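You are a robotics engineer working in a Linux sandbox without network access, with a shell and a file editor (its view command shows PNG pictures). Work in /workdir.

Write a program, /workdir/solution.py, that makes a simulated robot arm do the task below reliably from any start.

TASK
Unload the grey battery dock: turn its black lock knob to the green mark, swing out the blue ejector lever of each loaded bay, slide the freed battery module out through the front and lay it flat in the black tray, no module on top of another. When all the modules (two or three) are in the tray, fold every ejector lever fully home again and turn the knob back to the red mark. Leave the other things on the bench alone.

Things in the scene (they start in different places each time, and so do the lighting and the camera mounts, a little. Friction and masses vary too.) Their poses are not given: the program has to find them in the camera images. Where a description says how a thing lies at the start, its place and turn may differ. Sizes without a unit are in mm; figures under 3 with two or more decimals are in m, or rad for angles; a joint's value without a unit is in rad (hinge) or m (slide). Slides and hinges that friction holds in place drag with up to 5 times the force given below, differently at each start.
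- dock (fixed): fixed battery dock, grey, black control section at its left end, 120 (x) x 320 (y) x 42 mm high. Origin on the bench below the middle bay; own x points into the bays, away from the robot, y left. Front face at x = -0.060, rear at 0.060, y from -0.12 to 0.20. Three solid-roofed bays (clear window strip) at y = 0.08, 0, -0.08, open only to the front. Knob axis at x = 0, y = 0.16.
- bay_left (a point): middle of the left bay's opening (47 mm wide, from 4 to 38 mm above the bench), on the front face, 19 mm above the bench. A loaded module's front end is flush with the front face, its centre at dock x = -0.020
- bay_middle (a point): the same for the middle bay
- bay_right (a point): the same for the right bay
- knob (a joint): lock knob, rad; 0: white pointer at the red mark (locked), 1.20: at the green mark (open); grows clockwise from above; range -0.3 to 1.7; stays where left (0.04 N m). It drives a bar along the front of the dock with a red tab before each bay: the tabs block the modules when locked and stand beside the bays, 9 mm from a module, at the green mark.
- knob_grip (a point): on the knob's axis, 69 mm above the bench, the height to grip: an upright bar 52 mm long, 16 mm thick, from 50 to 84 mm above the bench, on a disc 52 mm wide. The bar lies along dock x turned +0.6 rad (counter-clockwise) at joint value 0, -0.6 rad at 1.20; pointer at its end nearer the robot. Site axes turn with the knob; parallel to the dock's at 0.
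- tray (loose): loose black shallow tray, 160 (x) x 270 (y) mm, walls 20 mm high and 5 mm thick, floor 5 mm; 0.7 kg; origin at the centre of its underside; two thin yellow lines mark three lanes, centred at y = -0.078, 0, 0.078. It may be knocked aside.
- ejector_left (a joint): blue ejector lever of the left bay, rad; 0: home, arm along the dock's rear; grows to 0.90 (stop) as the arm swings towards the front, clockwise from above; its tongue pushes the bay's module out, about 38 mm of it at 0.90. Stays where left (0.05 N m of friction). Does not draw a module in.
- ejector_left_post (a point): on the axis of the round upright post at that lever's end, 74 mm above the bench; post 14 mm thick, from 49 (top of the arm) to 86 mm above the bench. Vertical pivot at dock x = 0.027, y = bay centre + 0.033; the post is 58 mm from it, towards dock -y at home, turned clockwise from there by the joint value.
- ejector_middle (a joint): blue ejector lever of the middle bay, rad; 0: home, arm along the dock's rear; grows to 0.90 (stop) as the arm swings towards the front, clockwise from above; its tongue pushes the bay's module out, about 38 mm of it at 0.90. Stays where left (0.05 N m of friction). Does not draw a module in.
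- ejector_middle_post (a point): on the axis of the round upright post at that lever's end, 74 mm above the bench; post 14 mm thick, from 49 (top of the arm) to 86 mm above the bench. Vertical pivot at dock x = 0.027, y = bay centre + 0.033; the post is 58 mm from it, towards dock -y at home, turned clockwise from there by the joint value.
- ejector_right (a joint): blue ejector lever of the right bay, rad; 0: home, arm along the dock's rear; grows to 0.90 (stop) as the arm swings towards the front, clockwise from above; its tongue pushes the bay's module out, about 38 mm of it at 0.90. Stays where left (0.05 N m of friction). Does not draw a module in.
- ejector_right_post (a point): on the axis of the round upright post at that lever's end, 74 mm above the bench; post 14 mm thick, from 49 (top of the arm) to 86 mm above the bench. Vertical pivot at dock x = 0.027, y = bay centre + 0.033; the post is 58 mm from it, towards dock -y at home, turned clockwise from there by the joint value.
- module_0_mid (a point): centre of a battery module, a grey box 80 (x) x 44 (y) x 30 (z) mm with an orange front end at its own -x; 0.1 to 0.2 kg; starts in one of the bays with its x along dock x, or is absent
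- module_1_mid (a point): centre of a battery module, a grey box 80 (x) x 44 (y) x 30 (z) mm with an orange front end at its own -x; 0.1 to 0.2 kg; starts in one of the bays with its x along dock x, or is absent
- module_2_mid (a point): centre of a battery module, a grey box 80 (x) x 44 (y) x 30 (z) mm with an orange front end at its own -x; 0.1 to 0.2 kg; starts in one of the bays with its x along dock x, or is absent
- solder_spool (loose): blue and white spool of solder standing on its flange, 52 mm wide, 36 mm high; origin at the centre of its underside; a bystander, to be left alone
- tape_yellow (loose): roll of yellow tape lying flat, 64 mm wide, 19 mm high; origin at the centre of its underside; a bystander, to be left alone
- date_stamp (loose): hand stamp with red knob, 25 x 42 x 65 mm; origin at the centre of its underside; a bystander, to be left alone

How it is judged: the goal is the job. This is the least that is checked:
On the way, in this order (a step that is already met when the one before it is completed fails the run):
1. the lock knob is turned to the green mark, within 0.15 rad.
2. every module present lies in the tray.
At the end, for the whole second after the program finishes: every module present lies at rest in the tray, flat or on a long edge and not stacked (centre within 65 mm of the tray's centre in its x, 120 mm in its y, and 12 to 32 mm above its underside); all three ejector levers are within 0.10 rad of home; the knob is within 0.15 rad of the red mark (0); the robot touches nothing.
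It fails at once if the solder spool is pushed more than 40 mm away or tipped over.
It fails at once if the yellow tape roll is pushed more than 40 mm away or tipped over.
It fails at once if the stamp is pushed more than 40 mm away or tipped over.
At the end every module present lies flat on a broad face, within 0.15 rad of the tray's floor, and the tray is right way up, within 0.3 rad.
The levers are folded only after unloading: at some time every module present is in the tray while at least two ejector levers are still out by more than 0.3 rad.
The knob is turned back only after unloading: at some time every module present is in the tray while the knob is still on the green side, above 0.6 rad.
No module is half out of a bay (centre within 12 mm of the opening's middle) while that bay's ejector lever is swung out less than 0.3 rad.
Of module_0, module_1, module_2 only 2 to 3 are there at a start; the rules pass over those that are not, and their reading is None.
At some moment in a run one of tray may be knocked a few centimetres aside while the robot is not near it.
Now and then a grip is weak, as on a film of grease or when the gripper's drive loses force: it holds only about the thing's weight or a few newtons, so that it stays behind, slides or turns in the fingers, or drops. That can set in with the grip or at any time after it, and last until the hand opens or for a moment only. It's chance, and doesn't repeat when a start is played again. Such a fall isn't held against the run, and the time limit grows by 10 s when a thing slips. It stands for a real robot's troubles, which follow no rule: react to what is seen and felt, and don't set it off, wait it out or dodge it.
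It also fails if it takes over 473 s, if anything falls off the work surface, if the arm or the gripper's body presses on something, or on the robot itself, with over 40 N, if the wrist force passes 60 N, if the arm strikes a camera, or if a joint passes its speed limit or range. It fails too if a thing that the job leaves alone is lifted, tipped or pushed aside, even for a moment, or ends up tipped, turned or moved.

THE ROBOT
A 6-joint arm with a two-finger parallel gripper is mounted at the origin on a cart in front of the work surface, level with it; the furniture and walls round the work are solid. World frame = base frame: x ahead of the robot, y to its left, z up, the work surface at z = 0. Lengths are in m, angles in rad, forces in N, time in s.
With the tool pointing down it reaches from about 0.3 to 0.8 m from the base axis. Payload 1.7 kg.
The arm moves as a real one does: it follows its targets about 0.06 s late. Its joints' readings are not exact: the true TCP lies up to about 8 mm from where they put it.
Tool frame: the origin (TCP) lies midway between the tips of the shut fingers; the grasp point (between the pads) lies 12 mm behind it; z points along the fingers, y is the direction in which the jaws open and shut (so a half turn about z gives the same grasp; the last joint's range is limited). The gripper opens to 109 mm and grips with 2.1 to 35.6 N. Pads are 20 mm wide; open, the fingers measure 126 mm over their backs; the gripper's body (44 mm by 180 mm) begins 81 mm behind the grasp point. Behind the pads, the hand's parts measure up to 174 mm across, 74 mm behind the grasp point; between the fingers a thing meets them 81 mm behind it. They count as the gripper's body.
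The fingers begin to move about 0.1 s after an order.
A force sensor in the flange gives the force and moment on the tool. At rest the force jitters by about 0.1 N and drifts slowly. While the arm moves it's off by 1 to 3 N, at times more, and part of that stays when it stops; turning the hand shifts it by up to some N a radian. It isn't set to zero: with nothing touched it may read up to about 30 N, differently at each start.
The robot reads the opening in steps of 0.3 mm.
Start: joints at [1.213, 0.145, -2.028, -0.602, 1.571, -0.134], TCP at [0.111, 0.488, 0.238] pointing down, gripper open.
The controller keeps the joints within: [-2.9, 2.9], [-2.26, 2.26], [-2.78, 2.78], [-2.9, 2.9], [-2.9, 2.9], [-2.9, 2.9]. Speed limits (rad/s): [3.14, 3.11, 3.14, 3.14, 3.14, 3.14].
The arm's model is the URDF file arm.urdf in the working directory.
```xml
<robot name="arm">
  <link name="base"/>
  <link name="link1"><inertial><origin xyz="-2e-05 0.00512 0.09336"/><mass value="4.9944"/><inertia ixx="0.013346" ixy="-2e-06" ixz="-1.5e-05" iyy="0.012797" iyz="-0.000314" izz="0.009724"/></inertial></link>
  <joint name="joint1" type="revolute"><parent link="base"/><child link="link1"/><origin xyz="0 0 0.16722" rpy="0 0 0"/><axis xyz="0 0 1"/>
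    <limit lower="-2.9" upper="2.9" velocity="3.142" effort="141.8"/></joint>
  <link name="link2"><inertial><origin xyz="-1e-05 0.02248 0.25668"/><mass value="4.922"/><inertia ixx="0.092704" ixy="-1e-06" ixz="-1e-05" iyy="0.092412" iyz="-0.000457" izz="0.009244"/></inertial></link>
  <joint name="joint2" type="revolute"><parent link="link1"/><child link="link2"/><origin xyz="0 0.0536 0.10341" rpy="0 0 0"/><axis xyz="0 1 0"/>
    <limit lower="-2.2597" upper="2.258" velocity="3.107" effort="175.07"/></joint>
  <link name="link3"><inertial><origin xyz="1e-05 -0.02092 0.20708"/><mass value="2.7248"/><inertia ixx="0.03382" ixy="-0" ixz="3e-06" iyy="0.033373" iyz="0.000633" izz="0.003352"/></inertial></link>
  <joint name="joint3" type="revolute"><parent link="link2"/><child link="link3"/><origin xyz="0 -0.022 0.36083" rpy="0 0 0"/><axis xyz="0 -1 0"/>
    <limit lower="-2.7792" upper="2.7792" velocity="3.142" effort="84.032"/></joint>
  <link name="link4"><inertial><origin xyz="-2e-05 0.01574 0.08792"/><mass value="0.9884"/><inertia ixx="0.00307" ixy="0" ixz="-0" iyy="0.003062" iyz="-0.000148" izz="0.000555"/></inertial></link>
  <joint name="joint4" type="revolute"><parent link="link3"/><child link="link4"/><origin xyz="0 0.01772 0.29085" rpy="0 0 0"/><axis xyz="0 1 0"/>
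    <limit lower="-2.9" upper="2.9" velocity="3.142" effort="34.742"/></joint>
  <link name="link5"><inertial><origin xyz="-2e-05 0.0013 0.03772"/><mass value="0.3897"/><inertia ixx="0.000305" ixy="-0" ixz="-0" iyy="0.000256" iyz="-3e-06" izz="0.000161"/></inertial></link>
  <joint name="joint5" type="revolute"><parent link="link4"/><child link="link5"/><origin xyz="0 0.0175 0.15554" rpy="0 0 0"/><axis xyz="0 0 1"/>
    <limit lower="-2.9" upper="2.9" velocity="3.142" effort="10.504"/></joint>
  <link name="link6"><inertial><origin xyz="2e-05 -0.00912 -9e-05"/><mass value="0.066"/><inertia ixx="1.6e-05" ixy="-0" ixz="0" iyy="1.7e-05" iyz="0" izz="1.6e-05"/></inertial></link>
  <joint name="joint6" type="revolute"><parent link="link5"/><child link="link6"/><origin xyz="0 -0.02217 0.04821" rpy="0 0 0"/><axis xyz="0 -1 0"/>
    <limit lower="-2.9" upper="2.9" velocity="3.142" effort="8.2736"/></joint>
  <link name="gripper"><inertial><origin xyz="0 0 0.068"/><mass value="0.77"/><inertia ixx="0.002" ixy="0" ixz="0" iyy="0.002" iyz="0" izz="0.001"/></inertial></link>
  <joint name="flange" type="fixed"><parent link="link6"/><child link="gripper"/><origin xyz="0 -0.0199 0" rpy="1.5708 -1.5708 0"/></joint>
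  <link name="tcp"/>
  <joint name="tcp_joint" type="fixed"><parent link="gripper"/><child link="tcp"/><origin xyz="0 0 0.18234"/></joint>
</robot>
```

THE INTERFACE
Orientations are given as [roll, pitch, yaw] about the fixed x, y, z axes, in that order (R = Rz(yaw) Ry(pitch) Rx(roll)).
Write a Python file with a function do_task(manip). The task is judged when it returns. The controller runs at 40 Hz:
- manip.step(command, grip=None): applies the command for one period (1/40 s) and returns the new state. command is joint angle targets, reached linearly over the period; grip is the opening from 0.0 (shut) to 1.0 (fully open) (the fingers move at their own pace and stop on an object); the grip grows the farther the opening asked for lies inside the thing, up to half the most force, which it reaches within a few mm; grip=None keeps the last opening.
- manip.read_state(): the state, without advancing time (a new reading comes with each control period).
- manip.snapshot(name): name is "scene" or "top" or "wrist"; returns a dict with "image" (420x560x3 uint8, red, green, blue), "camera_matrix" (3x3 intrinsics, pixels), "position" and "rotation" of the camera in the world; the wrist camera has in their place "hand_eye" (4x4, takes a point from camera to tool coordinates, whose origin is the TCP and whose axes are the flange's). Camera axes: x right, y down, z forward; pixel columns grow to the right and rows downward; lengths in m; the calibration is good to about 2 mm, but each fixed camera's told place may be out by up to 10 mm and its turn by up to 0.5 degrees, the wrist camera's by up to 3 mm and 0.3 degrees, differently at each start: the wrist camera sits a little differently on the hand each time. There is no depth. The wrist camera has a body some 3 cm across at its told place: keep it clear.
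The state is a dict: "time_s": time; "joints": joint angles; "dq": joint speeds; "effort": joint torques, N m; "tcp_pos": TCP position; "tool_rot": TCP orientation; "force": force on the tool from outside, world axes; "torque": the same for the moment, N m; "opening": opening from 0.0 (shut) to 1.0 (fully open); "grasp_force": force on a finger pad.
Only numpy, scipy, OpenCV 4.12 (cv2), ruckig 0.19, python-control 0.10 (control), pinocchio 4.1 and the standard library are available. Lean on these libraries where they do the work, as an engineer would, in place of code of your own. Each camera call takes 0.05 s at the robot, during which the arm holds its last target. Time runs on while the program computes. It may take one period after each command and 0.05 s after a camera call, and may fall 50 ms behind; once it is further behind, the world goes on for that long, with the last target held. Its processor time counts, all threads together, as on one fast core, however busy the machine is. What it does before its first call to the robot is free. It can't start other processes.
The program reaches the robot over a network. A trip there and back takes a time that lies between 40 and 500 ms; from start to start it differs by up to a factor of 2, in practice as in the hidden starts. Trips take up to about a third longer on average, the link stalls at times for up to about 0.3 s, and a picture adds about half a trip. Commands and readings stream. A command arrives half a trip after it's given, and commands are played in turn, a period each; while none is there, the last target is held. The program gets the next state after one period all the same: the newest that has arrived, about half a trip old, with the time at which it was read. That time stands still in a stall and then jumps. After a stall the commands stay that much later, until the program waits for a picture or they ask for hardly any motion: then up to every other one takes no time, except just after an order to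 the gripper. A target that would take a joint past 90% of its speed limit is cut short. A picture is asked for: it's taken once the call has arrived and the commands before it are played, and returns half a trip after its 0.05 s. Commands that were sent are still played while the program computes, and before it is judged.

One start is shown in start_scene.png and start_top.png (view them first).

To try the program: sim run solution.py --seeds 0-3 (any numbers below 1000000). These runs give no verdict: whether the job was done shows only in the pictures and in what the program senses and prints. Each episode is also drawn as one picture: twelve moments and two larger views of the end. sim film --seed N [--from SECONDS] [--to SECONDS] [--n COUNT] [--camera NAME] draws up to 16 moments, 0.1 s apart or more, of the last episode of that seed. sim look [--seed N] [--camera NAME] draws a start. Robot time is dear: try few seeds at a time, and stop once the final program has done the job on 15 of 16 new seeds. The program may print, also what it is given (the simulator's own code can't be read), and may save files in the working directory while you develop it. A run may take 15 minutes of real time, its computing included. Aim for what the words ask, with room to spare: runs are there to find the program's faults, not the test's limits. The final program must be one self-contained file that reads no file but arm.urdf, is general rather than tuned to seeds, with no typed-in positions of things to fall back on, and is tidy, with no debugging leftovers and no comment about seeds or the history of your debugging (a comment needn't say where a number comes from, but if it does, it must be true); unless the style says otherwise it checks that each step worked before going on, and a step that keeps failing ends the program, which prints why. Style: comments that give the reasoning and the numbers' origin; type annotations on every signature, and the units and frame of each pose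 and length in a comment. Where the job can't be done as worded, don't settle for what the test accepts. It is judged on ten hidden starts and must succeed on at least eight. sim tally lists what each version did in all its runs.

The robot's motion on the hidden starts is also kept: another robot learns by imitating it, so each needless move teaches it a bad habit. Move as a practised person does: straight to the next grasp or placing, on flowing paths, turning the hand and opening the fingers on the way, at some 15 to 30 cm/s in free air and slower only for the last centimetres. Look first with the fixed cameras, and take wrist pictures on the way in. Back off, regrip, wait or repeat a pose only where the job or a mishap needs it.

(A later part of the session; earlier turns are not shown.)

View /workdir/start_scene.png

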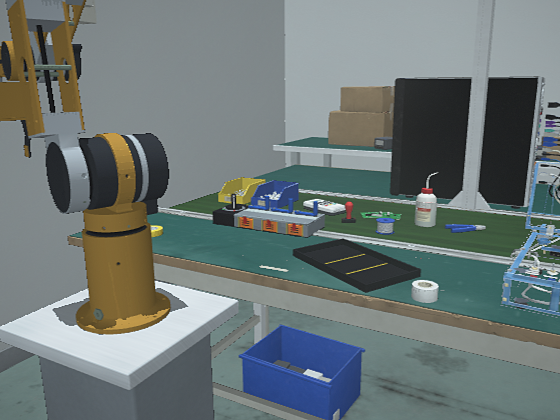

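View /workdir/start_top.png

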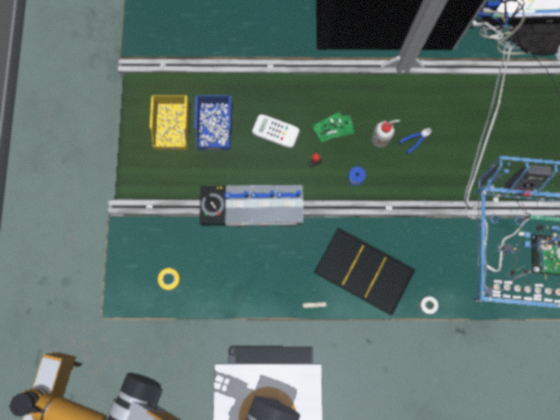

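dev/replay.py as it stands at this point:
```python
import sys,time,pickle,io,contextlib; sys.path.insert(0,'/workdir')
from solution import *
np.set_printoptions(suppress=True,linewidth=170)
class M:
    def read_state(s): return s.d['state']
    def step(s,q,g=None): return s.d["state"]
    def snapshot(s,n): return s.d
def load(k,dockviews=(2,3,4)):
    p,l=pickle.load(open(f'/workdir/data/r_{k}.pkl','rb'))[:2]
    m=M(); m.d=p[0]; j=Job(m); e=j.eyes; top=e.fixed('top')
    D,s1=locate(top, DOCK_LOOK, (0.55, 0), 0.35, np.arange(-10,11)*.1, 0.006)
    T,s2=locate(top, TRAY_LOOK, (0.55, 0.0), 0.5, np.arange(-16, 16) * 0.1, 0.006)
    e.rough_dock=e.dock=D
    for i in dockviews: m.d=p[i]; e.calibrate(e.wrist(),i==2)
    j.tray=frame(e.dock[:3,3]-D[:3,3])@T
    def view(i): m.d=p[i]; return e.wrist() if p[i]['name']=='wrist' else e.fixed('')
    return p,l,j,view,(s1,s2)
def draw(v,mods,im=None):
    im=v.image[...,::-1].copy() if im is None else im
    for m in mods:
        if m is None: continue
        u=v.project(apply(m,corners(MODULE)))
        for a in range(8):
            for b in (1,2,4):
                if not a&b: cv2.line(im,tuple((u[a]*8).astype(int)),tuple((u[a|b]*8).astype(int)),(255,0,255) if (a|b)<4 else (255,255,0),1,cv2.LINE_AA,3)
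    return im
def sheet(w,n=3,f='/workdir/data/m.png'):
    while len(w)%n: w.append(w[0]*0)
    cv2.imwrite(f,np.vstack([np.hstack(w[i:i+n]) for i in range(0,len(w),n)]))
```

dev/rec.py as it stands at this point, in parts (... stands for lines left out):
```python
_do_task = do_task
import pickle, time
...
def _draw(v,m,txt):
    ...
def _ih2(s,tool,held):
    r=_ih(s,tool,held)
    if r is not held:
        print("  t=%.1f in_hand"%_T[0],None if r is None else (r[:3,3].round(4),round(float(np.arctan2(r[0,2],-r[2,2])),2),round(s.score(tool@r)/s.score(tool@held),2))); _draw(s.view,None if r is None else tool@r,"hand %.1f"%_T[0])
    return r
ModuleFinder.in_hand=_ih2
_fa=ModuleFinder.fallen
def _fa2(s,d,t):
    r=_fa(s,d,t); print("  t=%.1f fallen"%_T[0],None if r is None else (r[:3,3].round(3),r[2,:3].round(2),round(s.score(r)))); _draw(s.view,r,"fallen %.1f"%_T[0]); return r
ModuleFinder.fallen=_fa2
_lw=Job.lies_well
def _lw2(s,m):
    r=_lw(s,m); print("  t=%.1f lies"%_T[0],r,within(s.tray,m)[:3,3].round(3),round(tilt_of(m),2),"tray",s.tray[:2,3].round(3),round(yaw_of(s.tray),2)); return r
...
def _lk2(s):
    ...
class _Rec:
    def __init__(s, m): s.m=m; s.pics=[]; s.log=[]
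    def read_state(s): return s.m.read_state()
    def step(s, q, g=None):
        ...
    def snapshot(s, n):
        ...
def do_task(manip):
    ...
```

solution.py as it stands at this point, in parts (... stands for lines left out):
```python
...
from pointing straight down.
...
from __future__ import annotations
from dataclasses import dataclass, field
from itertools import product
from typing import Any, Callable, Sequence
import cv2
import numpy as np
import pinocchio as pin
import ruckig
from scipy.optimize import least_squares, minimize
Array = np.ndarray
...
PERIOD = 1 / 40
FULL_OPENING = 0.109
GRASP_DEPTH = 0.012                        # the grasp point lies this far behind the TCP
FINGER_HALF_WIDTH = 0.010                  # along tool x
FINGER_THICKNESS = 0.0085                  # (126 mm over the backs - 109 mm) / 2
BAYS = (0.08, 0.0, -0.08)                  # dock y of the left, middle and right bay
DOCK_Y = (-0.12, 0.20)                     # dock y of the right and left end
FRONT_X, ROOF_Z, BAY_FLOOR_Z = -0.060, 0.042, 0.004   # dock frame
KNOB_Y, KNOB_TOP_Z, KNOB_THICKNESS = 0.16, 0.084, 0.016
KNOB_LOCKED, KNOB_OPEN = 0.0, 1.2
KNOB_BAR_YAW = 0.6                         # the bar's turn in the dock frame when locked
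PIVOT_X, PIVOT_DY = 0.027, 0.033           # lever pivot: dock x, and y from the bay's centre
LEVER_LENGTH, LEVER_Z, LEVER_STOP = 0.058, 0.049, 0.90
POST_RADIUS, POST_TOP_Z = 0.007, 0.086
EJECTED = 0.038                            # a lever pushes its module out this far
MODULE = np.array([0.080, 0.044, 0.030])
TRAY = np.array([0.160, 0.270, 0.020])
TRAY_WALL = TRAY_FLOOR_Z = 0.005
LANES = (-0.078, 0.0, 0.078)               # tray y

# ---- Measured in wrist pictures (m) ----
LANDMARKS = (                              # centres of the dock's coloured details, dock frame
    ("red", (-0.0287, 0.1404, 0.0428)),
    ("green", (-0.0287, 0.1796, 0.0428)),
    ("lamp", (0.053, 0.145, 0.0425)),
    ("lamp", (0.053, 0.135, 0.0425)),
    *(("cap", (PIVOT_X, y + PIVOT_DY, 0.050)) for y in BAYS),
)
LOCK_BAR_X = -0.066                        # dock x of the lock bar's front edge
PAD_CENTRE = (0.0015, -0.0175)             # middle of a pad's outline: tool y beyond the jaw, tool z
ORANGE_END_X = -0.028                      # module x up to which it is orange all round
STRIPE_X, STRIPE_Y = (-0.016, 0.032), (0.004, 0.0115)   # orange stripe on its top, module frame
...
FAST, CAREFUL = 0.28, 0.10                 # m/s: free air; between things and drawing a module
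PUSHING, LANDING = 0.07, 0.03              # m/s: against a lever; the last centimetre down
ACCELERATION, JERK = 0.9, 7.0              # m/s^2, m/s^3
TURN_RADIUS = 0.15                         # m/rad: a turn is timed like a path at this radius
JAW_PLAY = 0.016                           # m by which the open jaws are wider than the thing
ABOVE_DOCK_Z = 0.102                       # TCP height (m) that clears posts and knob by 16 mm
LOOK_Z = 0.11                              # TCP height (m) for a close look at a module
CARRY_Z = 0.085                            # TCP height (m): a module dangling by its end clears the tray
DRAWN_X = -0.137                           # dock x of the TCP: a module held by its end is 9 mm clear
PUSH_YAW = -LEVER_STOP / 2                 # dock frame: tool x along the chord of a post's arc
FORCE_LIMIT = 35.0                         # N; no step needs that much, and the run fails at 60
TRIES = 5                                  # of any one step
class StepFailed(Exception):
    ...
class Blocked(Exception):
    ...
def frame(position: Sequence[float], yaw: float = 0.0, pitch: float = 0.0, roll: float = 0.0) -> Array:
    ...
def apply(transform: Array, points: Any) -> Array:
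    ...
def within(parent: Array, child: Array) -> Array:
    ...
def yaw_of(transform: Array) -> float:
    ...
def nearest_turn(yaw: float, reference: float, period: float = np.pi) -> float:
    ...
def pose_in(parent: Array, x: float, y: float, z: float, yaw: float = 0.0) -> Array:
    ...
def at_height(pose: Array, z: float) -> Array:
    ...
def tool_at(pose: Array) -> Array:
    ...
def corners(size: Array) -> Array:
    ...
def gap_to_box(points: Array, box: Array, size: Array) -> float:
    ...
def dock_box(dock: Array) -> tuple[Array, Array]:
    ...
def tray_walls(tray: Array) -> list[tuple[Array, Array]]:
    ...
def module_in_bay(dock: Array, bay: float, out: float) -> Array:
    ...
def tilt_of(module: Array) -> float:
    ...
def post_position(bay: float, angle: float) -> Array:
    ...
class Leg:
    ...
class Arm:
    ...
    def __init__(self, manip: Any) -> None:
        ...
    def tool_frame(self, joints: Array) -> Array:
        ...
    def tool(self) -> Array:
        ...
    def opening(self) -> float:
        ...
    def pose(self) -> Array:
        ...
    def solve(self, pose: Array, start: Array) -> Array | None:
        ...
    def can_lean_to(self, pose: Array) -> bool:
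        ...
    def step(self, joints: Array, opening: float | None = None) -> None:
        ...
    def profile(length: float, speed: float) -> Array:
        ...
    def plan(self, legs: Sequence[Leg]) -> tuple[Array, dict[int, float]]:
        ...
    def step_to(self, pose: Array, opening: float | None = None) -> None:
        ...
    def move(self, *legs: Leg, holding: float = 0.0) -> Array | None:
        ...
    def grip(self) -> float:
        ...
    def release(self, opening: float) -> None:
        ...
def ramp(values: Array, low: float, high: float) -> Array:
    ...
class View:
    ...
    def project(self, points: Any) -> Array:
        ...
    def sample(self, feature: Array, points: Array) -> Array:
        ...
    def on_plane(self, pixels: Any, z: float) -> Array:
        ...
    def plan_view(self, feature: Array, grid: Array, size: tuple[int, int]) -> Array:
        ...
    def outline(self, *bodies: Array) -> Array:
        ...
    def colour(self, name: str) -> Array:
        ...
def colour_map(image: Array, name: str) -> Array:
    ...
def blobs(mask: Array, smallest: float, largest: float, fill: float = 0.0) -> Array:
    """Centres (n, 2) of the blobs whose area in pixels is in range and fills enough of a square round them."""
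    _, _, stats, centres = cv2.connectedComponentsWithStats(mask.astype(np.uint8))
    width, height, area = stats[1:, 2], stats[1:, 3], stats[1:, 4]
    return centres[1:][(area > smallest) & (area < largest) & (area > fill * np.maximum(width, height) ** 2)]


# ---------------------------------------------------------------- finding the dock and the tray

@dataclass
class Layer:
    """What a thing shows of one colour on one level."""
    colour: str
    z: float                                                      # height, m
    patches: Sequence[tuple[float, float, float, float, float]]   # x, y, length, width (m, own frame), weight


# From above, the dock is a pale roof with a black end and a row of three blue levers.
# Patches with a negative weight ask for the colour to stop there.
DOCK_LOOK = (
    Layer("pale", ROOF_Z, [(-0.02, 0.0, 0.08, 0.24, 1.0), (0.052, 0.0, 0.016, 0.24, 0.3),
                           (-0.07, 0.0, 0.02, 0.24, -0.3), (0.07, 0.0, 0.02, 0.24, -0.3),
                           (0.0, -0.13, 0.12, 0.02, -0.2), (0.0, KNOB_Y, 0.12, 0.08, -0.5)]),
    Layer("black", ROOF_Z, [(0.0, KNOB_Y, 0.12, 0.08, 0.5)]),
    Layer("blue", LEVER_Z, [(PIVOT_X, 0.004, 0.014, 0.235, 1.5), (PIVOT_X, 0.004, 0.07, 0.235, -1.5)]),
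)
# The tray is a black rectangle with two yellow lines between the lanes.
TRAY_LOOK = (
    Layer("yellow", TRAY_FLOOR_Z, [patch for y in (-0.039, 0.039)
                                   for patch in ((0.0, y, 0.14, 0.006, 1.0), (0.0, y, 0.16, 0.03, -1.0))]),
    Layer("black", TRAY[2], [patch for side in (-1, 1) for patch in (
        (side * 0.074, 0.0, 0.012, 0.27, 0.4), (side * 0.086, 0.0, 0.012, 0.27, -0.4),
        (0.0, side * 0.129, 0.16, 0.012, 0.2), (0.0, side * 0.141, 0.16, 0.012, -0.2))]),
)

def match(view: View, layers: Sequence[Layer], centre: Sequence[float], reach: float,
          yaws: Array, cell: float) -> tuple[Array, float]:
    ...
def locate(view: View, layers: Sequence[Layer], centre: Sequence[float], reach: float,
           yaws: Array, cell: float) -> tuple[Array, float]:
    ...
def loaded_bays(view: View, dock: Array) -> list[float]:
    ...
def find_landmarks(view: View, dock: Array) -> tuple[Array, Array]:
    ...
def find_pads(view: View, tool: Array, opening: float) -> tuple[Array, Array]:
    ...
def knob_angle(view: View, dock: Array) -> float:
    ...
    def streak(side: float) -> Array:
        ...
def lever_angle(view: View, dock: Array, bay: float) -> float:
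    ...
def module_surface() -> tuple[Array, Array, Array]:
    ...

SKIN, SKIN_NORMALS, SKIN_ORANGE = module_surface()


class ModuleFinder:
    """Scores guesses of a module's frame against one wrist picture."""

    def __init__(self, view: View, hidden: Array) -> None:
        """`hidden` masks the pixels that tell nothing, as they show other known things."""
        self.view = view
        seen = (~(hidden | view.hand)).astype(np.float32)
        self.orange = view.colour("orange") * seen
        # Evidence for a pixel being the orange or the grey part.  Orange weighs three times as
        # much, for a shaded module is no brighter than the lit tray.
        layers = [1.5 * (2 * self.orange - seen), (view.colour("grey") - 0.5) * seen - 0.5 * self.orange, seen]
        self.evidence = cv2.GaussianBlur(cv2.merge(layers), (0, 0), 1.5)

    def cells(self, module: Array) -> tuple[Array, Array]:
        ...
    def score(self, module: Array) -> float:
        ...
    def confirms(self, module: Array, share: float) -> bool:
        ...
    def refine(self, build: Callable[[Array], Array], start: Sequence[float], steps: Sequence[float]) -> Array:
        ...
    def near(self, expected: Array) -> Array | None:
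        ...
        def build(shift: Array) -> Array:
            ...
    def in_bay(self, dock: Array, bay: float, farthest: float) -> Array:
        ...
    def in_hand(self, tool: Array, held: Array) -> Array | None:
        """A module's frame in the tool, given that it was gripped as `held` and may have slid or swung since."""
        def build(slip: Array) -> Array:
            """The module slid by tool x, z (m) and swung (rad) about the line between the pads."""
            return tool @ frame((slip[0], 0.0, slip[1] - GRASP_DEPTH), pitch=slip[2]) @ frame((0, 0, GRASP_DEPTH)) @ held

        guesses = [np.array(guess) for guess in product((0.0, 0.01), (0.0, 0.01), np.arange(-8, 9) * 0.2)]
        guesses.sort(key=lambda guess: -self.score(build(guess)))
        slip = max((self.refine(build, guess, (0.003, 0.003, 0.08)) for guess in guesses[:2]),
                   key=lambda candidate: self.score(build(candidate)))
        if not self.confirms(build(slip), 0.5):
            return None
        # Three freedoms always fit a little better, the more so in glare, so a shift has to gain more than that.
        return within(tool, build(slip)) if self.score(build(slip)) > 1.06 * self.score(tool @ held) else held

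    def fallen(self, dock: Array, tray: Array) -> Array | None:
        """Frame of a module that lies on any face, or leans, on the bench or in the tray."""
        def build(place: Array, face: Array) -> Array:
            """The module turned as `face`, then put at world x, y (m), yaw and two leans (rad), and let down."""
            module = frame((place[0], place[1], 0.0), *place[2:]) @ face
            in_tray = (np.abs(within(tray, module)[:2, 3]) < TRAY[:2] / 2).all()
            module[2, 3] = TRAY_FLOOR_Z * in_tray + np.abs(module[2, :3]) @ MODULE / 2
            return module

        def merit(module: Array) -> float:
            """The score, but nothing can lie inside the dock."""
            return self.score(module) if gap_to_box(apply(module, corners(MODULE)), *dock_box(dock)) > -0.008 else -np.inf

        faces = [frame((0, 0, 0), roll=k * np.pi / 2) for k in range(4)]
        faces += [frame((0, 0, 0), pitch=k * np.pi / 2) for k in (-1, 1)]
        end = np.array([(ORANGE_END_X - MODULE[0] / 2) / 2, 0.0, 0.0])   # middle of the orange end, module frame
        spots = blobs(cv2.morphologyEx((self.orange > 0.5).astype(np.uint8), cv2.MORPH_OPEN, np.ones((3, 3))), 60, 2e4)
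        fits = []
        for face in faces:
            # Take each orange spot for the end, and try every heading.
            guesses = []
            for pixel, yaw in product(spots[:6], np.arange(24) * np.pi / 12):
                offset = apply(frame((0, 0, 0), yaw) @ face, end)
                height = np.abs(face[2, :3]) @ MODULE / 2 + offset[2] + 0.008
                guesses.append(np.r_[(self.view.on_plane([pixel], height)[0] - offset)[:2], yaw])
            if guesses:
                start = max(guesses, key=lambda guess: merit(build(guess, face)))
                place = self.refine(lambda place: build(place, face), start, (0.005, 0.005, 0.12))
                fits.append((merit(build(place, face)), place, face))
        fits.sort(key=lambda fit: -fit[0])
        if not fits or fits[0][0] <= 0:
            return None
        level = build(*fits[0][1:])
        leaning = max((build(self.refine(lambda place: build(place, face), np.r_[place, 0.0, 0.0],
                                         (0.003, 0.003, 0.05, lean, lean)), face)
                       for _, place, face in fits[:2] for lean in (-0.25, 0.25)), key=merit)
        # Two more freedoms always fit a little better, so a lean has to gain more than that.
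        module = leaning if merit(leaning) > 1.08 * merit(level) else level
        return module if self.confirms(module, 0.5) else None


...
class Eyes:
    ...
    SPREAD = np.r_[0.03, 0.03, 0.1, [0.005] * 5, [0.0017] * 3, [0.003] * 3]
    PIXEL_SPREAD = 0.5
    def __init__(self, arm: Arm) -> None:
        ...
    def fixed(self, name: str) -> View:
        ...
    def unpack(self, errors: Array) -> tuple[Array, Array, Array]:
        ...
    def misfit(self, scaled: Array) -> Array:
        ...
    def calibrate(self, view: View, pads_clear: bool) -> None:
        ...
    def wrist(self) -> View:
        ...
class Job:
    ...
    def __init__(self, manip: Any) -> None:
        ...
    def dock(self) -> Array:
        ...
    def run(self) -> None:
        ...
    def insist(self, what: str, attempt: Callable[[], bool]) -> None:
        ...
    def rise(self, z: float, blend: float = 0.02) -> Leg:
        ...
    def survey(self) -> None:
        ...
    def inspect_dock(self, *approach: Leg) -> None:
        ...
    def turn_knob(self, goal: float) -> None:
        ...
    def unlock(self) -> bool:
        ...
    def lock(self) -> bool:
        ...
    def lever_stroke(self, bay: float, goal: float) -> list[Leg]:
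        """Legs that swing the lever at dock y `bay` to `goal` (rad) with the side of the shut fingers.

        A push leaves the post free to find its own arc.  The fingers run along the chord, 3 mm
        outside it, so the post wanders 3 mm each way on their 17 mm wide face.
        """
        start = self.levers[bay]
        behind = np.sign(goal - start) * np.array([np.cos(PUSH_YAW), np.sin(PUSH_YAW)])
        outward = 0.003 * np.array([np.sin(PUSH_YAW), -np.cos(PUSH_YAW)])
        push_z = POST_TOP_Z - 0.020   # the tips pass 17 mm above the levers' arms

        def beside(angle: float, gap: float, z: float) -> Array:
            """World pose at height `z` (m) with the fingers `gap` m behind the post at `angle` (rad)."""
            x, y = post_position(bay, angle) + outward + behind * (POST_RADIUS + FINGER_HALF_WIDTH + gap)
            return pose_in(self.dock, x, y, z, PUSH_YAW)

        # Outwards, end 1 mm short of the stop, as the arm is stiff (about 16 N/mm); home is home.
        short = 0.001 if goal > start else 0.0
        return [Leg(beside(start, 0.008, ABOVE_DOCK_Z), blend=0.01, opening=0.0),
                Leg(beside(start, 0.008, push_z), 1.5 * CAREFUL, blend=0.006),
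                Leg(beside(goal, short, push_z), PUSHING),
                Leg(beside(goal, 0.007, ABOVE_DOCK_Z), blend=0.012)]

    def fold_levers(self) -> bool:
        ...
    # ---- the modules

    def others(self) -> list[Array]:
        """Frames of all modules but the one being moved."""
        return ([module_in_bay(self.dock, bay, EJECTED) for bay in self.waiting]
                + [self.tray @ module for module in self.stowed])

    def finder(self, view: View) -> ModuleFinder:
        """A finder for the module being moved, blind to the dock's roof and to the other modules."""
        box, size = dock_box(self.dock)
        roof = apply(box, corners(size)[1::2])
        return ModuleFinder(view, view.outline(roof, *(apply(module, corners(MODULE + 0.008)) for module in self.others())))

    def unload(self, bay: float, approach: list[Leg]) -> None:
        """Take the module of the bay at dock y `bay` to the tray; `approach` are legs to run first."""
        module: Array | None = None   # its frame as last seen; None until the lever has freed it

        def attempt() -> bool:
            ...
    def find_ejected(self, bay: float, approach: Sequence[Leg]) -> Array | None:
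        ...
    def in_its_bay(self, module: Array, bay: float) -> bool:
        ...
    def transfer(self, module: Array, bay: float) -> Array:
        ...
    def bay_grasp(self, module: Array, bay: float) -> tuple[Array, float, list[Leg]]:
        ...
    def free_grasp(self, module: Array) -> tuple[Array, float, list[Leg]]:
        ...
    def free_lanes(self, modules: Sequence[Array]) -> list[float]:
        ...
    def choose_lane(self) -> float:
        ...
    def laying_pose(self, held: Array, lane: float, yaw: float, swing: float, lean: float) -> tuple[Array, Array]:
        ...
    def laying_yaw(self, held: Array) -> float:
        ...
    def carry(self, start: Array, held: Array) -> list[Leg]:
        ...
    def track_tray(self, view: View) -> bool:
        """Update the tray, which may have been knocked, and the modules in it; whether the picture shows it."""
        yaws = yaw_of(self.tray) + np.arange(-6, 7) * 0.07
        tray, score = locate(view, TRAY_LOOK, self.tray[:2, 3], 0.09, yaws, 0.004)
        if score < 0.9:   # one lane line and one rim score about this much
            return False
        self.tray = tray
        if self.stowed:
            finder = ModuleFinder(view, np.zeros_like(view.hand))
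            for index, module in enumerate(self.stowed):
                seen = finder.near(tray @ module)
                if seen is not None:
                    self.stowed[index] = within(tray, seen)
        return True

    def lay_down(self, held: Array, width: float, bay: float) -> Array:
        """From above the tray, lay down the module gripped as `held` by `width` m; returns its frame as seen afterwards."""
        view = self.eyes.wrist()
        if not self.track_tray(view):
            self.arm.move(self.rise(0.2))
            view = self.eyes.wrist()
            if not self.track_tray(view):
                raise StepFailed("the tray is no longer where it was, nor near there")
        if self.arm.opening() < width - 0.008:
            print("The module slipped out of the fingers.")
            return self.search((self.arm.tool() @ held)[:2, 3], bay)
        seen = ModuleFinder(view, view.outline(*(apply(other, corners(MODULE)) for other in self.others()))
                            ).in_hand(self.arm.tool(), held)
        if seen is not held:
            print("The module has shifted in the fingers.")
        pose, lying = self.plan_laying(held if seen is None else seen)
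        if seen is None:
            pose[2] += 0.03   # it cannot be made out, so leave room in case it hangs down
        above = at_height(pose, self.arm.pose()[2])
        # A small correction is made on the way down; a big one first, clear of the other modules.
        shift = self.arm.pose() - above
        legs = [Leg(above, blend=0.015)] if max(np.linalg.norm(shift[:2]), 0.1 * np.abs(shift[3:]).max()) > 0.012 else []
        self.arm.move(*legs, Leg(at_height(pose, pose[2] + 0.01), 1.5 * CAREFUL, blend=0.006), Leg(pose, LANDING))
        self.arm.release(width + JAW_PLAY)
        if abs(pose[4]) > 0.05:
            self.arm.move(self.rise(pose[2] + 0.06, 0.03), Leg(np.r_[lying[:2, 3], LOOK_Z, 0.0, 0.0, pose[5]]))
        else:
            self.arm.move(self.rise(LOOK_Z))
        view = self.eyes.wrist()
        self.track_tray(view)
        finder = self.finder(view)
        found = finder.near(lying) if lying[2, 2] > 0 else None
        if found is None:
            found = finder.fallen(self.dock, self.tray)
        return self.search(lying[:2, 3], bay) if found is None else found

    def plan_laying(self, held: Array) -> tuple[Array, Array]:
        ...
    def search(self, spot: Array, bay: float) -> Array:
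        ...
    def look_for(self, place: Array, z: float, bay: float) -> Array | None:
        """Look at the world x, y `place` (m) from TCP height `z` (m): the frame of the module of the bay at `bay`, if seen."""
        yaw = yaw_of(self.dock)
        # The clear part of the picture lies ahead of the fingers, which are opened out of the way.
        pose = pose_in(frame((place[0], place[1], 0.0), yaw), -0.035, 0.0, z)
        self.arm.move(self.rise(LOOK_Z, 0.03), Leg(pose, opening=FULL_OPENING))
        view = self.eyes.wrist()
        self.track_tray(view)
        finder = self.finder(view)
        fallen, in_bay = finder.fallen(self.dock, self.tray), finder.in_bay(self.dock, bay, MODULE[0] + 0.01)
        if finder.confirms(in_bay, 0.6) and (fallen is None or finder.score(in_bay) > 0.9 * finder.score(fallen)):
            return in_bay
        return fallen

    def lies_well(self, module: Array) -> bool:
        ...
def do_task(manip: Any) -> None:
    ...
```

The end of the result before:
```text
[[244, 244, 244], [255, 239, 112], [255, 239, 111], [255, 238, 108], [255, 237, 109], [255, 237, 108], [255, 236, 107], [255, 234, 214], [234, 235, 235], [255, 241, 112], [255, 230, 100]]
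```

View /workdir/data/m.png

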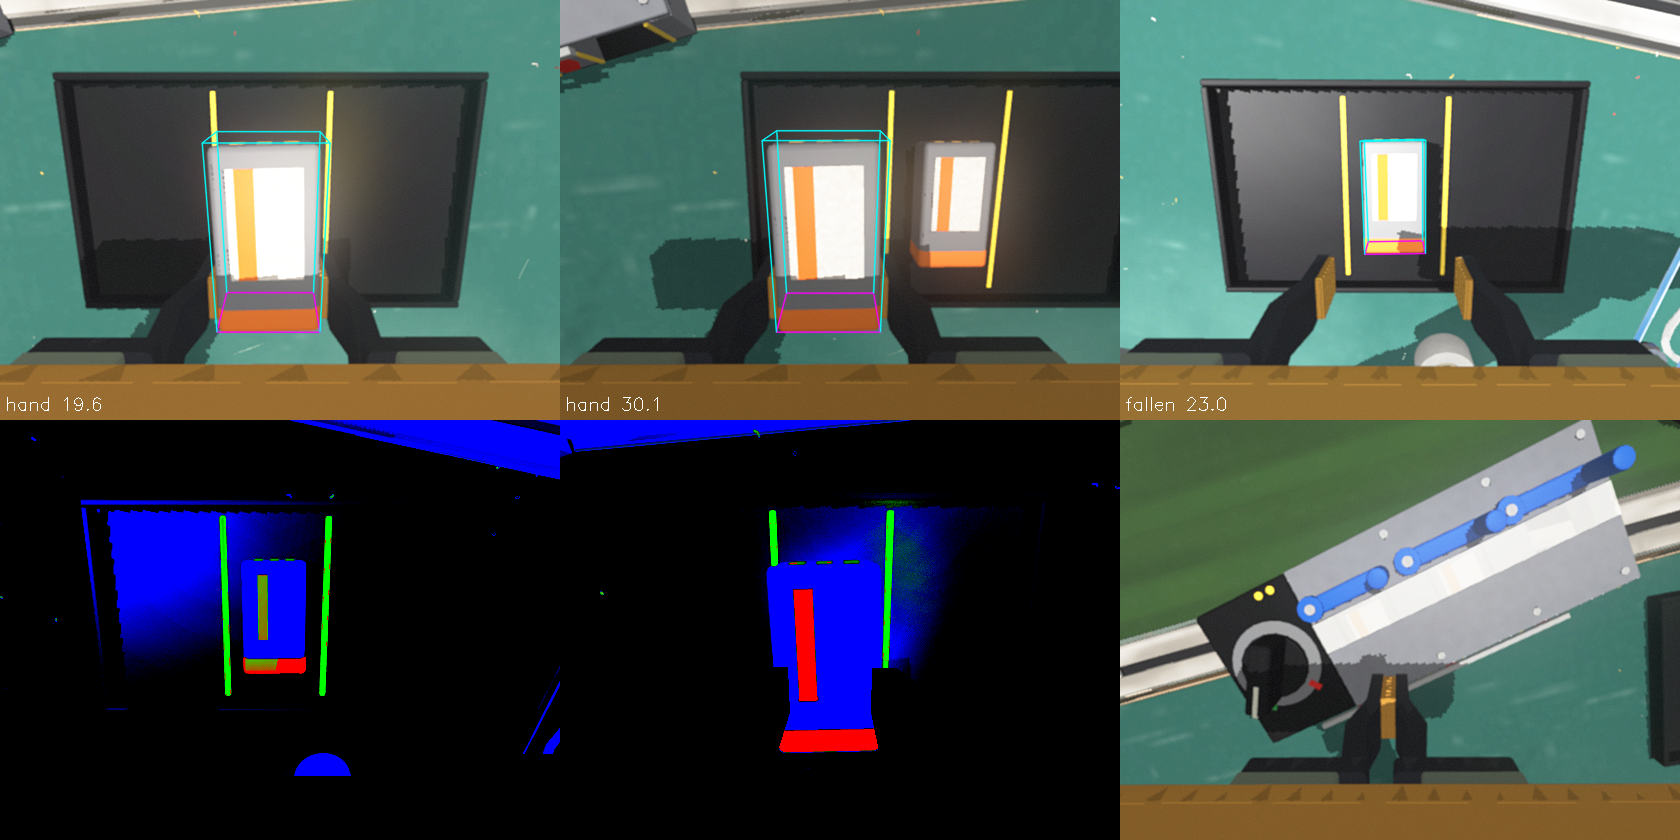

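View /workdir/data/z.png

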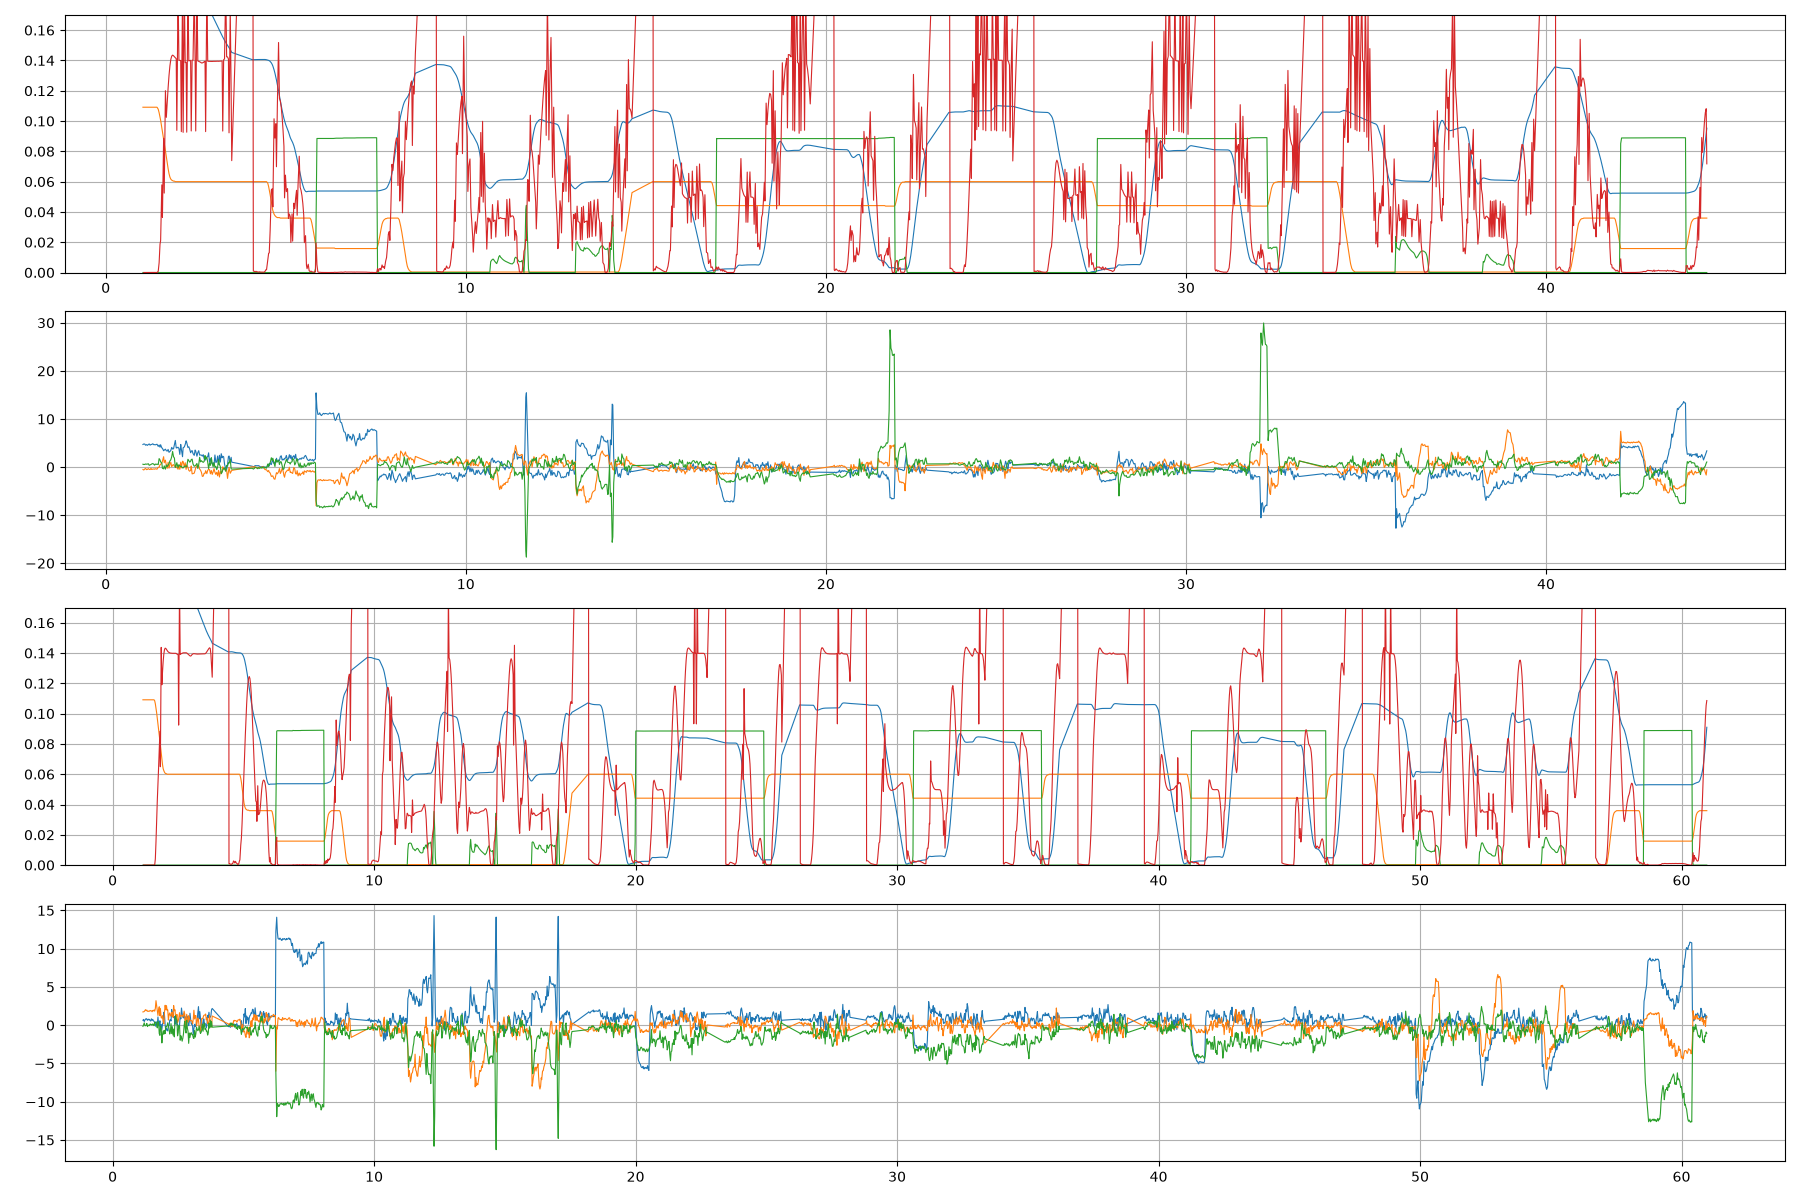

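```bash
cd /workdir; python3 - <<'E'
s=open('solution.py').read()
def rep(a,b,n=1):
    global s
    assert s.count(a)==n,a
    s=s.replace(a,b)
a=s.index('    def __init__(self, view: View, hidden: Array)'); b=s.index("        self.evidence = cv2.Gauss")
s=s[:a]+'''    def __init__(self, view: View, tray: Array, hiding: Sequence[Array] = ()) -> None:
        """`tray` is its frame; `hiding` are the world corners (m) of known things, whose pixels tell nothing."""
        self.view, self.tray = view, tray
        seen = (~(view.outline(*hiding) | view.hand)).astype(np.float32)
        # Over the black tray the exposure rises until lit orange is clipped to yellow.  So there,
        # off the lane lines, yellow counts as orange.
        lines = (apply(tray @ frame((0.0, y, TRAY_FLOOR_Z)), corners(np.array([0.15, 0.008, 0.0]))) for y in LANE_LINES)
        over_tray = view.outline(apply(tray, corners(TRAY + (0.0, 0.0, 0.06)))) & ~view.outline(*lines)
        self.orange = (view.colour("orange") + view.colour("yellow") * over_tray * (view.image[..., 0] > 250)) * seen
        # Evidence for a pixel being the orange or the grey part.  Grey says little in favour, since
        # glare on the tray looks the same; its lack says more.
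        layers = [1.5 * (2 * self.orange - seen), (0.55 * view.colour("grey") - 0.4) * seen - 0.5 * self.orange, seen]
'''+s[b:]
rep("LANES = (-0.078, 0.0, 0.078)               # tray y\n","LANES = (-0.078, 0.0, 0.078)               # tray y\nLANE_LINES = (-0.039, 0.039)               # tray y, midway between them\n")
rep("for y in (-0.039, 0.039)\n","for y in LANE_LINES\n")
rep("def fallen(self, dock: Array, tray: Array)","def fallen(self, dock: Array)")
rep("within(tray, module)[:2, 3]) < TRAY","within(self.tray, module)[:2, 3]) < TRAY")
rep("finder.fallen(self.dock, self.tray)","finder.fallen(self.dock)",2)
rep("ModuleFinder(view, np.zeros_like(view.hand))","ModuleFinder(view, tray)")
rep('''    def finder(self, view: View) -> ModuleFinder:
        """A finder for the module being moved, blind to the dock's roof and to the other modules."""
        box, size = dock_box(self.dock)
        roof = apply(box, corners(size)[1::2])
        return ModuleFinder(view, view.outline(roof, *(apply(module, corners(MODULE + 0.008)) for module in self.others())))
''','''    def finder(self, view: View) -> ModuleFinder:
        """A finder for the module being moved, blind to the dock's roof and to the other modules."""
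        box, size = dock_box(self.dock)
        roof = apply(box, corners(size)[1::2])
        return ModuleFinder(view, self.tray, [roof, *(apply(module, corners(MODULE + 0.008)) for module in self.others())])
''')
rep('''ModuleFinder(view, view.outline(*(apply(other, corners(MODULE)) for other in self.others()))
                            ).in_hand(''','self.finder(view).in_hand(')
rep("Leg(beside(goal, 0.007, ABOVE_DOCK_Z), blend=0.012)","Leg(beside(goal, 0.018, ABOVE_DOCK_Z), blend=0.012)")
rep("end 1 mm short","end 1.5 mm short"); rep("short = 0.001 if","short = 0.0015 if")
open('solution.py','w').write(s)
E
sed -i 's/def _fa2(s,d,t)/def _fa2(s,d)/; s/r=_fa(s,d,t)/r=_fa(s,d)/' dev/rec.py
cat > dev/t5.py <<'E'
from replay import *
for k,idx in (('306845',(5,8)),('301674',(5,8)),('291453',(5,8)),('306238',(5,8,11))):
    p,l,j,view,sc=load(k)
    for i in idx:
        v=view(i); j.track_tray(v); f=j.finder(v); T=j.arm.tool()
        held=within(tool_at(np.array([-.08,0,.0065,0,0,0])),frame((-.058,0,.019)))
        f0=f.refine; R=[]
        f.refine=lambda b,*a:(lambda r:(R.append((r.round(4),round(f.score(b(r))/f.score(T@held),3))),r)[1])(f0(b,*a))
        s=f.in_hand(T,held); print(k,i,s is held,R)
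        v=view(i+1); j.track_tray(v); f=j.finder(v); m=f.near(frame((*(T@held)[:2,3],.02),yaw_of(T))); print('   ',m is not None and [f.confirms(m,x) for x in (.7,.8,.88)]); j.stowed.append(within(j.tray,m))
E
python3 dev/t5.py
```

```text
306845 5 False [(array([0.0011, 0.0005, 0.0148]), np.float64(1.2)), (array([0.0011, 0.0005, 0.0127]), np.float64(1.2))]
    [True, True, True]
306845 8 False [(array([-0.0003,  0.0044,  0.069 ]), np.float64(1.262)), (array([0.0001, 0.0037, 0.0705]), np.float64(1.262))]
    [True, True, True]
301674 5 False [(array([ 0.0044, -0.0039,  0.1165]), np.float64(1.271)), (array([ 0.0045, -0.004 ,  0.1186]), np.float64(1.271))]
    [True, True, True]
301674 8 False [(array([ 0.0048, -0.0046,  0.0994]), np.float64(1.344)), (array([ 0.0048, -0.0048,  0.0949]), np.float64(1.344))]
    [True, True, True]
291453 5 False [(array([0.0006, 0.0013, 0.0195]), np.float64(1.135)), (array([0.0005, 0.0014, 0.0199]), np.float64(1.136))]
    [True, True, True]
291453 8 False [(array([ 0.0017, -0.0004,  0.0483]), np.float64(1.123)), (array([ 0.002 , -0.0007,  0.0587]), np.float64(1.124))]
    [True, True, True]
306238 5 False [(array([ 0.0032, -0.0027,  0.0751]), np.float64(1.163)), (array([ 0.0031, -0.0025,  0.0712]), np.float64(1.163))]
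    [True, True, False]
306238 8 False [(array([ 0.0025, -0.0013,  0.0321]), np.float64(1.253)), (array([ 0.0024, -0.0012,  0.0296]), np.float64(1.254))]
    [True, True, False]
306238 11 False [(array([ 0.0023, -0.0013,  0.0172]), np.float64(1.238)), (array([ 0.0037, -0.0027,  0.0725]), np.float64(1.249))]
    False
Traceback (most recent call last):
  File "/workdir/dev/t5.py", line 10, in <module>
    v=view(i+1); j.track_tray(v); f=j.finder(v); m=f.near(frame((*(T@held)[:2,3],.02),yaw_of(T))); print('   ',m is not None and [f.confirms(m,x) for x in (.7,.8,.88)]); j.stowed.append(within(j.tray,m))
                                                                                                                                                                                          ~~~~~~^^^^^^^^^^
  File "/workdir/solution.py", line 99, in within
    return np.linalg.inv(parent) @ child
           ~~~~~~~~~~~~~~~~~~~~~~^~~~~~~
ValueError: matmul: Input operand 1 does not have enough dimensions (has 0, gufunc core with signature (n?,k),(k,m?)->(n?,m?) requires 1)
```

```bash
cd /workdir; python3 - <<'E'
s=open('solution.py').read()
def rep(a,b,n=1):
    global s
    assert s.count(a)==n,a
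    s=s.replace(a,b)
rep('''            """The module slid by tool x, z (m) and swung (rad) about the line between the pads."""
            return tool @ frame((slip[0], 0.0, slip[1] - GRASP_DEPTH), pitch=slip[2]) @ frame((0, 0, GRASP_DEPTH)) @ held
''','''            """The module slid by tool x, z (m; never upwards) and swung (rad) about the line between the pads."""
            return tool @ frame((slip[0], 0.0, abs(slip[1]) - GRASP_DEPTH), pitch=slip[2]) @ frame((0, 0, GRASP_DEPTH)) @ held
''')
rep('''        # Three freedoms always fit a little better, the more so in glare, so a shift has to gain more than that.
        return within(tool, build(slip)) if self.score(build(slip)) > 1.06 * self.score(tool @ held) else held''','''        # Less than this (m, m, rad) is more than one picture can tell, and rights itself on landing.
        return held if (np.abs(slip) < (0.006, 0.005, 0.15)).all() else within(tool, build(slip))''')
open('solution.py','w').write(s)
E
sed -i 's/j.stowed.append(within(j.tray,m))/m is not None and j.stowed.append(within(j.tray,m))/' dev/t5.py; python3 dev/t5.py
cat > dev/inj.py <<'E'

# dev only: mishaps produced by loosening the jaws
_mv=Arm.move
_n=[0]
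def _mv2(s,*legs,holding=0.0):
    if holding:
        _n[0]+=1; sc=SCEN.get(_n[0])
        if sc:
            path,_=s.plan(legs); N=len(path); m=s.manip; k=[0]; st0=m.step
            print("  inject",sc,"N",N)
            def st(q,g=None):
                k[0]+=1
                for at,op in sc:
                    if k[0]==(at if at>=1 else int(at*N)): g=op/109
                return st0(q,g)
            m.step=st
            try: return _mv(s,*legs,holding=holding)
            finally: del m.step
    return _mv(s,*legs,holding=holding)
Arm.move=_mv2
E
mk(){ (cat solution.py dev/rec.py; echo "SCEN=$2"; cat dev/inj.py) > dev/$1.py; }
mk iA '{1:[(20,43.9),(.8,0)],2:[(8,47),(22,0)],4:[(.62,48),(.8,0)]}'; sim run dev/iA.py --seeds 4-5
```

```text
306845 5 True [(array([ 0.0012, -0.    ,  0.0069]), np.float64(1.199)), (array([ 0.0011, -0.0004,  0.0112]), np.float64(1.2))]
    [True, True, True]
306845 8 True [(array([-0.0003,  0.0044,  0.069 ]), np.float64(1.262)), (array([-0.0001, -0.0041,  0.0686]), np.float64(1.262))]
    [True, True, True]
301674 5 True [(array([ 0.0023, -0.    ,  0.1124]), np.float64(1.212)), (array([0.0025, 0.0002, 0.1476]), np.float64(1.195))]
    [True, True, True]
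301674 8 True [(array([ 0.0016, -0.0001,  0.0399]), np.float64(1.238)), (array([ 0.0024, -0.    ,  0.0896]), np.float64(1.26))]
    [True, True, True]
291453 5 True [(array([0.0006, 0.0013, 0.0195]), np.float64(1.135)), (array([ 0.0005, -0.0015,  0.0234]), np.float64(1.136))]
    [True, True, True]
291453 8 True [(array([0.0009, 0.0003, 0.0161]), np.float64(1.114)), (array([0.0016, 0.0001, 0.0583]), np.float64(1.124))]
    [True, True, True]
306238 5 True [(array([ 0.0015, -0.0001,  0.0543]), np.float64(1.142)), (array([ 0.0016, -0.    ,  0.0623]), np.float64(1.145))]
    [True, True, False]
306238 8 True [(array([0.0017, 0.0002, 0.0217]), np.float64(1.247)), (array([ 0.002 , -0.    ,  0.0352]), np.float64(1.247))]
    [True, True, False]
306238 11 True [(array([ 0.0016, -0.0001,  0.0168]), np.float64(1.226)), (array([0.002 , 0.    , 0.0551]), np.float64(1.23))]
    False
seed 4: ran (75.05 s, 1.37 s of it while the program computed)
  peaks (forces smoothed over 0.04 s; joint_speed as a share of its limit): {'wrist_N': 15.41, 'joint_speed': 0.38}
  printed:
      inject [(20, 43.9), (0.8, 0)] N 111
      t=25.5 lies True [ 0.001 -0.077  0.02 ] 0.0 tray [ 0.449 -0.302] -0.23
      inject [(8, 47), (22, 0)] N 112
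    The module slipped out of the fingers.
      t=32.9 fallen (array([0.582, 0.025, 0.022]), array([0., 1., 0.]), 730)
      t=32.9 lies False [0.056 0.354 0.019] 0.0 tray [ 0.449 -0.302] -0.23
    unloading the bay at dock y = +0.00: not achieved yet
      t=41.3 lies True [0.002 0.    0.02 ] 0.0 tray [ 0.45  -0.303] -0.23
      inject [(0.62, 48), (0.8, 0)] N 112
    The module slipped out of the fingers.
      t=50.5 fallen (array([ 0.481, -0.049,  0.015]), array([0., 0., 1.]), 1159)
      t=52.3 fallen (array([ 0.483, -0.049,  0.015]), array([0., 0., 1.]), 2260)
      t=52.3 lies False [-0.023  0.255  0.015] 0.0 tray [ 0.453 -0.303] -0.21
    unloading the bay at dock y = +0.08: not achieved yet
      t=59.4 lies True [-0.002  0.079  0.02 ] 0.0 tray [ 0.451 -0.304] -0.23
      levers [0.02  0.018 0.01 ] knob -0.027 err [11, 2, 16, -6, 4, -1, -1, 0, -1, -1, -2, 0, -1, 0]
    Done: 3 modules in the tray, levers home, dock locked.
    rec 304685
seed 5: ran (71.58 s, 1.36 s of it while the program computed)
  peaks (forces smoothed over 0.04 s; joint_speed as a share of its limit): {'wrist_N': 16.05, 'joint_speed': 0.47}
  printed:
      inject [(20, 43.9), (0.8, 0)] N 108
      t=24.3 lies True [-0.    -0.078  0.02 ] 0.0 tray [ 0.475 -0.265] 0.04
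      inject [(8, 47), (22, 0)] N 109
    The module slipped out of the fingers.
      t=31.1 fallen (array([0.577, 0.054, 0.022]), array([ 0., -1., -0.]), 748)
      t=31.1 lies False [0.114 0.312 0.019] 0.0 tray [ 0.475 -0.265] 0.04
    unloading the bay at dock y = +0.00: not achieved yet
      t=39.6 lies True [0.006 0.001 0.02 ] 0.0 tray [ 0.515 -0.276] 0.01
      inject [(0.62, 48), (0.8, 0)] N 110
    The module slipped out of the fingers.
      t=48.1 fallen (array([ 0.52 , -0.035,  0.015]), array([0., 0., 1.]), 1420)
      t=49.7 fallen (array([ 0.521, -0.036,  0.015]), array([0., 0., 1.]), 2194)
      t=49.7 lies False [0.011 0.24  0.015] 0.0 tray [ 0.517 -0.276] 0.03
    unloading the bay at dock y = +0.08: not achieved yet
      t=56.5 lies True [-0.002  0.078  0.02 ] 0.0 tray [ 0.515 -0.276] 0.03
      levers [0.01  0.01  0.033] knob -0.002 err [2, 4, -6, -4, 5, -2, -1, -1, -3, -1, -1, 1, -1, 0]
    Done: 3 modules in the tray, levers home, dock locked.
    rec 280361
seed 4 drawn, picture: /workdir/pics/film_14_4.png
seed 5 drawn, picture: /workdir/pics/film_14_5.png
2 run
```

```bash
cd /workdir; mk(){ (cat solution.py dev/rec.py; echo "SCEN=$2"; cat dev/inj.py) > dev/$1.py; }
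mk iB '{1:[(20,44.12),(.8,0)],2:[(20,44.25),(46,0)],3:[(20,44.1),(58,50),(70,0)]}'; sim run dev/iB.py --seeds 6-7
```

```text
seed 6: ran (74.34 s, 1.12 s of it while the program computed)
  peaks (forces smoothed over 0.04 s; joint_speed as a share of its limit): {'wrist_N': 16.75, 'joint_speed': 0.79}
  printed:
      inject [(20, 44.12), (0.8, 0)] N 111
      t=22.9 in_hand (array([-0.0032,  0.    ,  0.021 ]), 1.52, np.float64(-1.26))
    The module has shifted in the fingers.
      t=26.5 lies True [ 0.01  -0.076  0.02 ] 0.0 tray [ 0.444 -0.285] 0.1
      inject [(20, 44.25), (46, 0)] N 106
    The module slipped out of the fingers.
      t=34.7 fallen (array([0.52 , 0.009, 0.015]), array([0., 0., 1.]), 1904)
      t=34.7 lies False [0.105 0.285 0.015] 0.0 tray [ 0.444 -0.285] 0.1
    unloading the bay at dock y = +0.00: not achieved yet
      inject [(20, 44.1), (58, 50), (70, 0)] N 81
    The module slipped out of the fingers.
      t=41.1 fallen (array([ 0.477, -0.261,  0.02 ]), array([0., 0., 1.]), 2142)
      t=41.1 lies False [0.036 0.017 0.02 ] 0.0 tray [ 0.443 -0.282] 0.12
    unloading the bay at dock y = +0.00: not achieved yet
      t=47.9 lies True [0.006 0.002 0.02 ] 0.0 tray [ 0.444 -0.284] 0.1
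      t=58.5 lies True [-0.     0.078  0.02 ] 0.0 tray [ 0.444 -0.284] 0.1
      levers [0.01  0.015 0.02 ] knob -0.02 err [-1, 5, 6, -5, 4, -1, -2, 0, 0, -1, 2, 0, 0, 1]
    Done: 3 modules in the tray, levers home, dock locked.
    rec 286372
seed 7: ran (47.85 s, 1.42 s of it while the program computed)
  peaks (forces smoothed over 0.04 s; joint_speed as a share of its limit): {'wrist_N': 22.63, 'joint_speed': 0.72}
  printed:
      inject [(20, 44.12), (0.8, 0)] N 104
    The module slipped out of the fingers.
      t=22.7 fallen (array([0.506, 0.003, 0.022]), array([ 0.16,  0.05, -0.99]), 104)
      t=24.7 fallen (array([ 0.518, -0.014,  0.015]), array([0., 0., 1.]), 1618)
      t=24.7 lies False [0.162 0.168 0.015] 0.0 tray [ 0.374 -0.197] 0.1
    unloading the bay at dock y = -0.08: not achieved yet
      inject [(20, 44.25), (46, 0)] N 79
    The module slipped out of the fingers.
      t=30.2 fallen None
      t=31.7 fallen (array([ 0.489, -0.082,  0.018]), array([ 0.  , -0.14, -0.99]), 380)
      t=33.4 fallen (array([ 0.489, -0.081,  0.015]), array([0., 0., 1.]), 1933)
      t=33.4 lies False [0.124 0.105 0.015] 0.0 tray [ 0.376 -0.198] 0.1
    unloading the bay at dock y = -0.08: not achieved yet
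      inject [(20, 44.1), (58, 50), (70, 0)] N 69
      t=37.6 in_hand None
    The module has shifted in the fingers.
      t=40.0 fallen (array([ 0.482, -0.145,  0.03 ]), array([ 0.14, -0.97,  0.19]), 536)
      t=40.0 lies False [0.114 0.042 0.03 ] 1.38 tray [ 0.372 -0.198] 0.1
    unloading the bay at dock y = -0.08: not achieved yet
    Stopped: the tray is no longer where it was, nor near there.
    rec 301989
seed 6 drawn, picture: /workdir/pics/film_16_6.png
seed 7 drawn, picture: /workdir/pics/film_16_7.png
2 run
```

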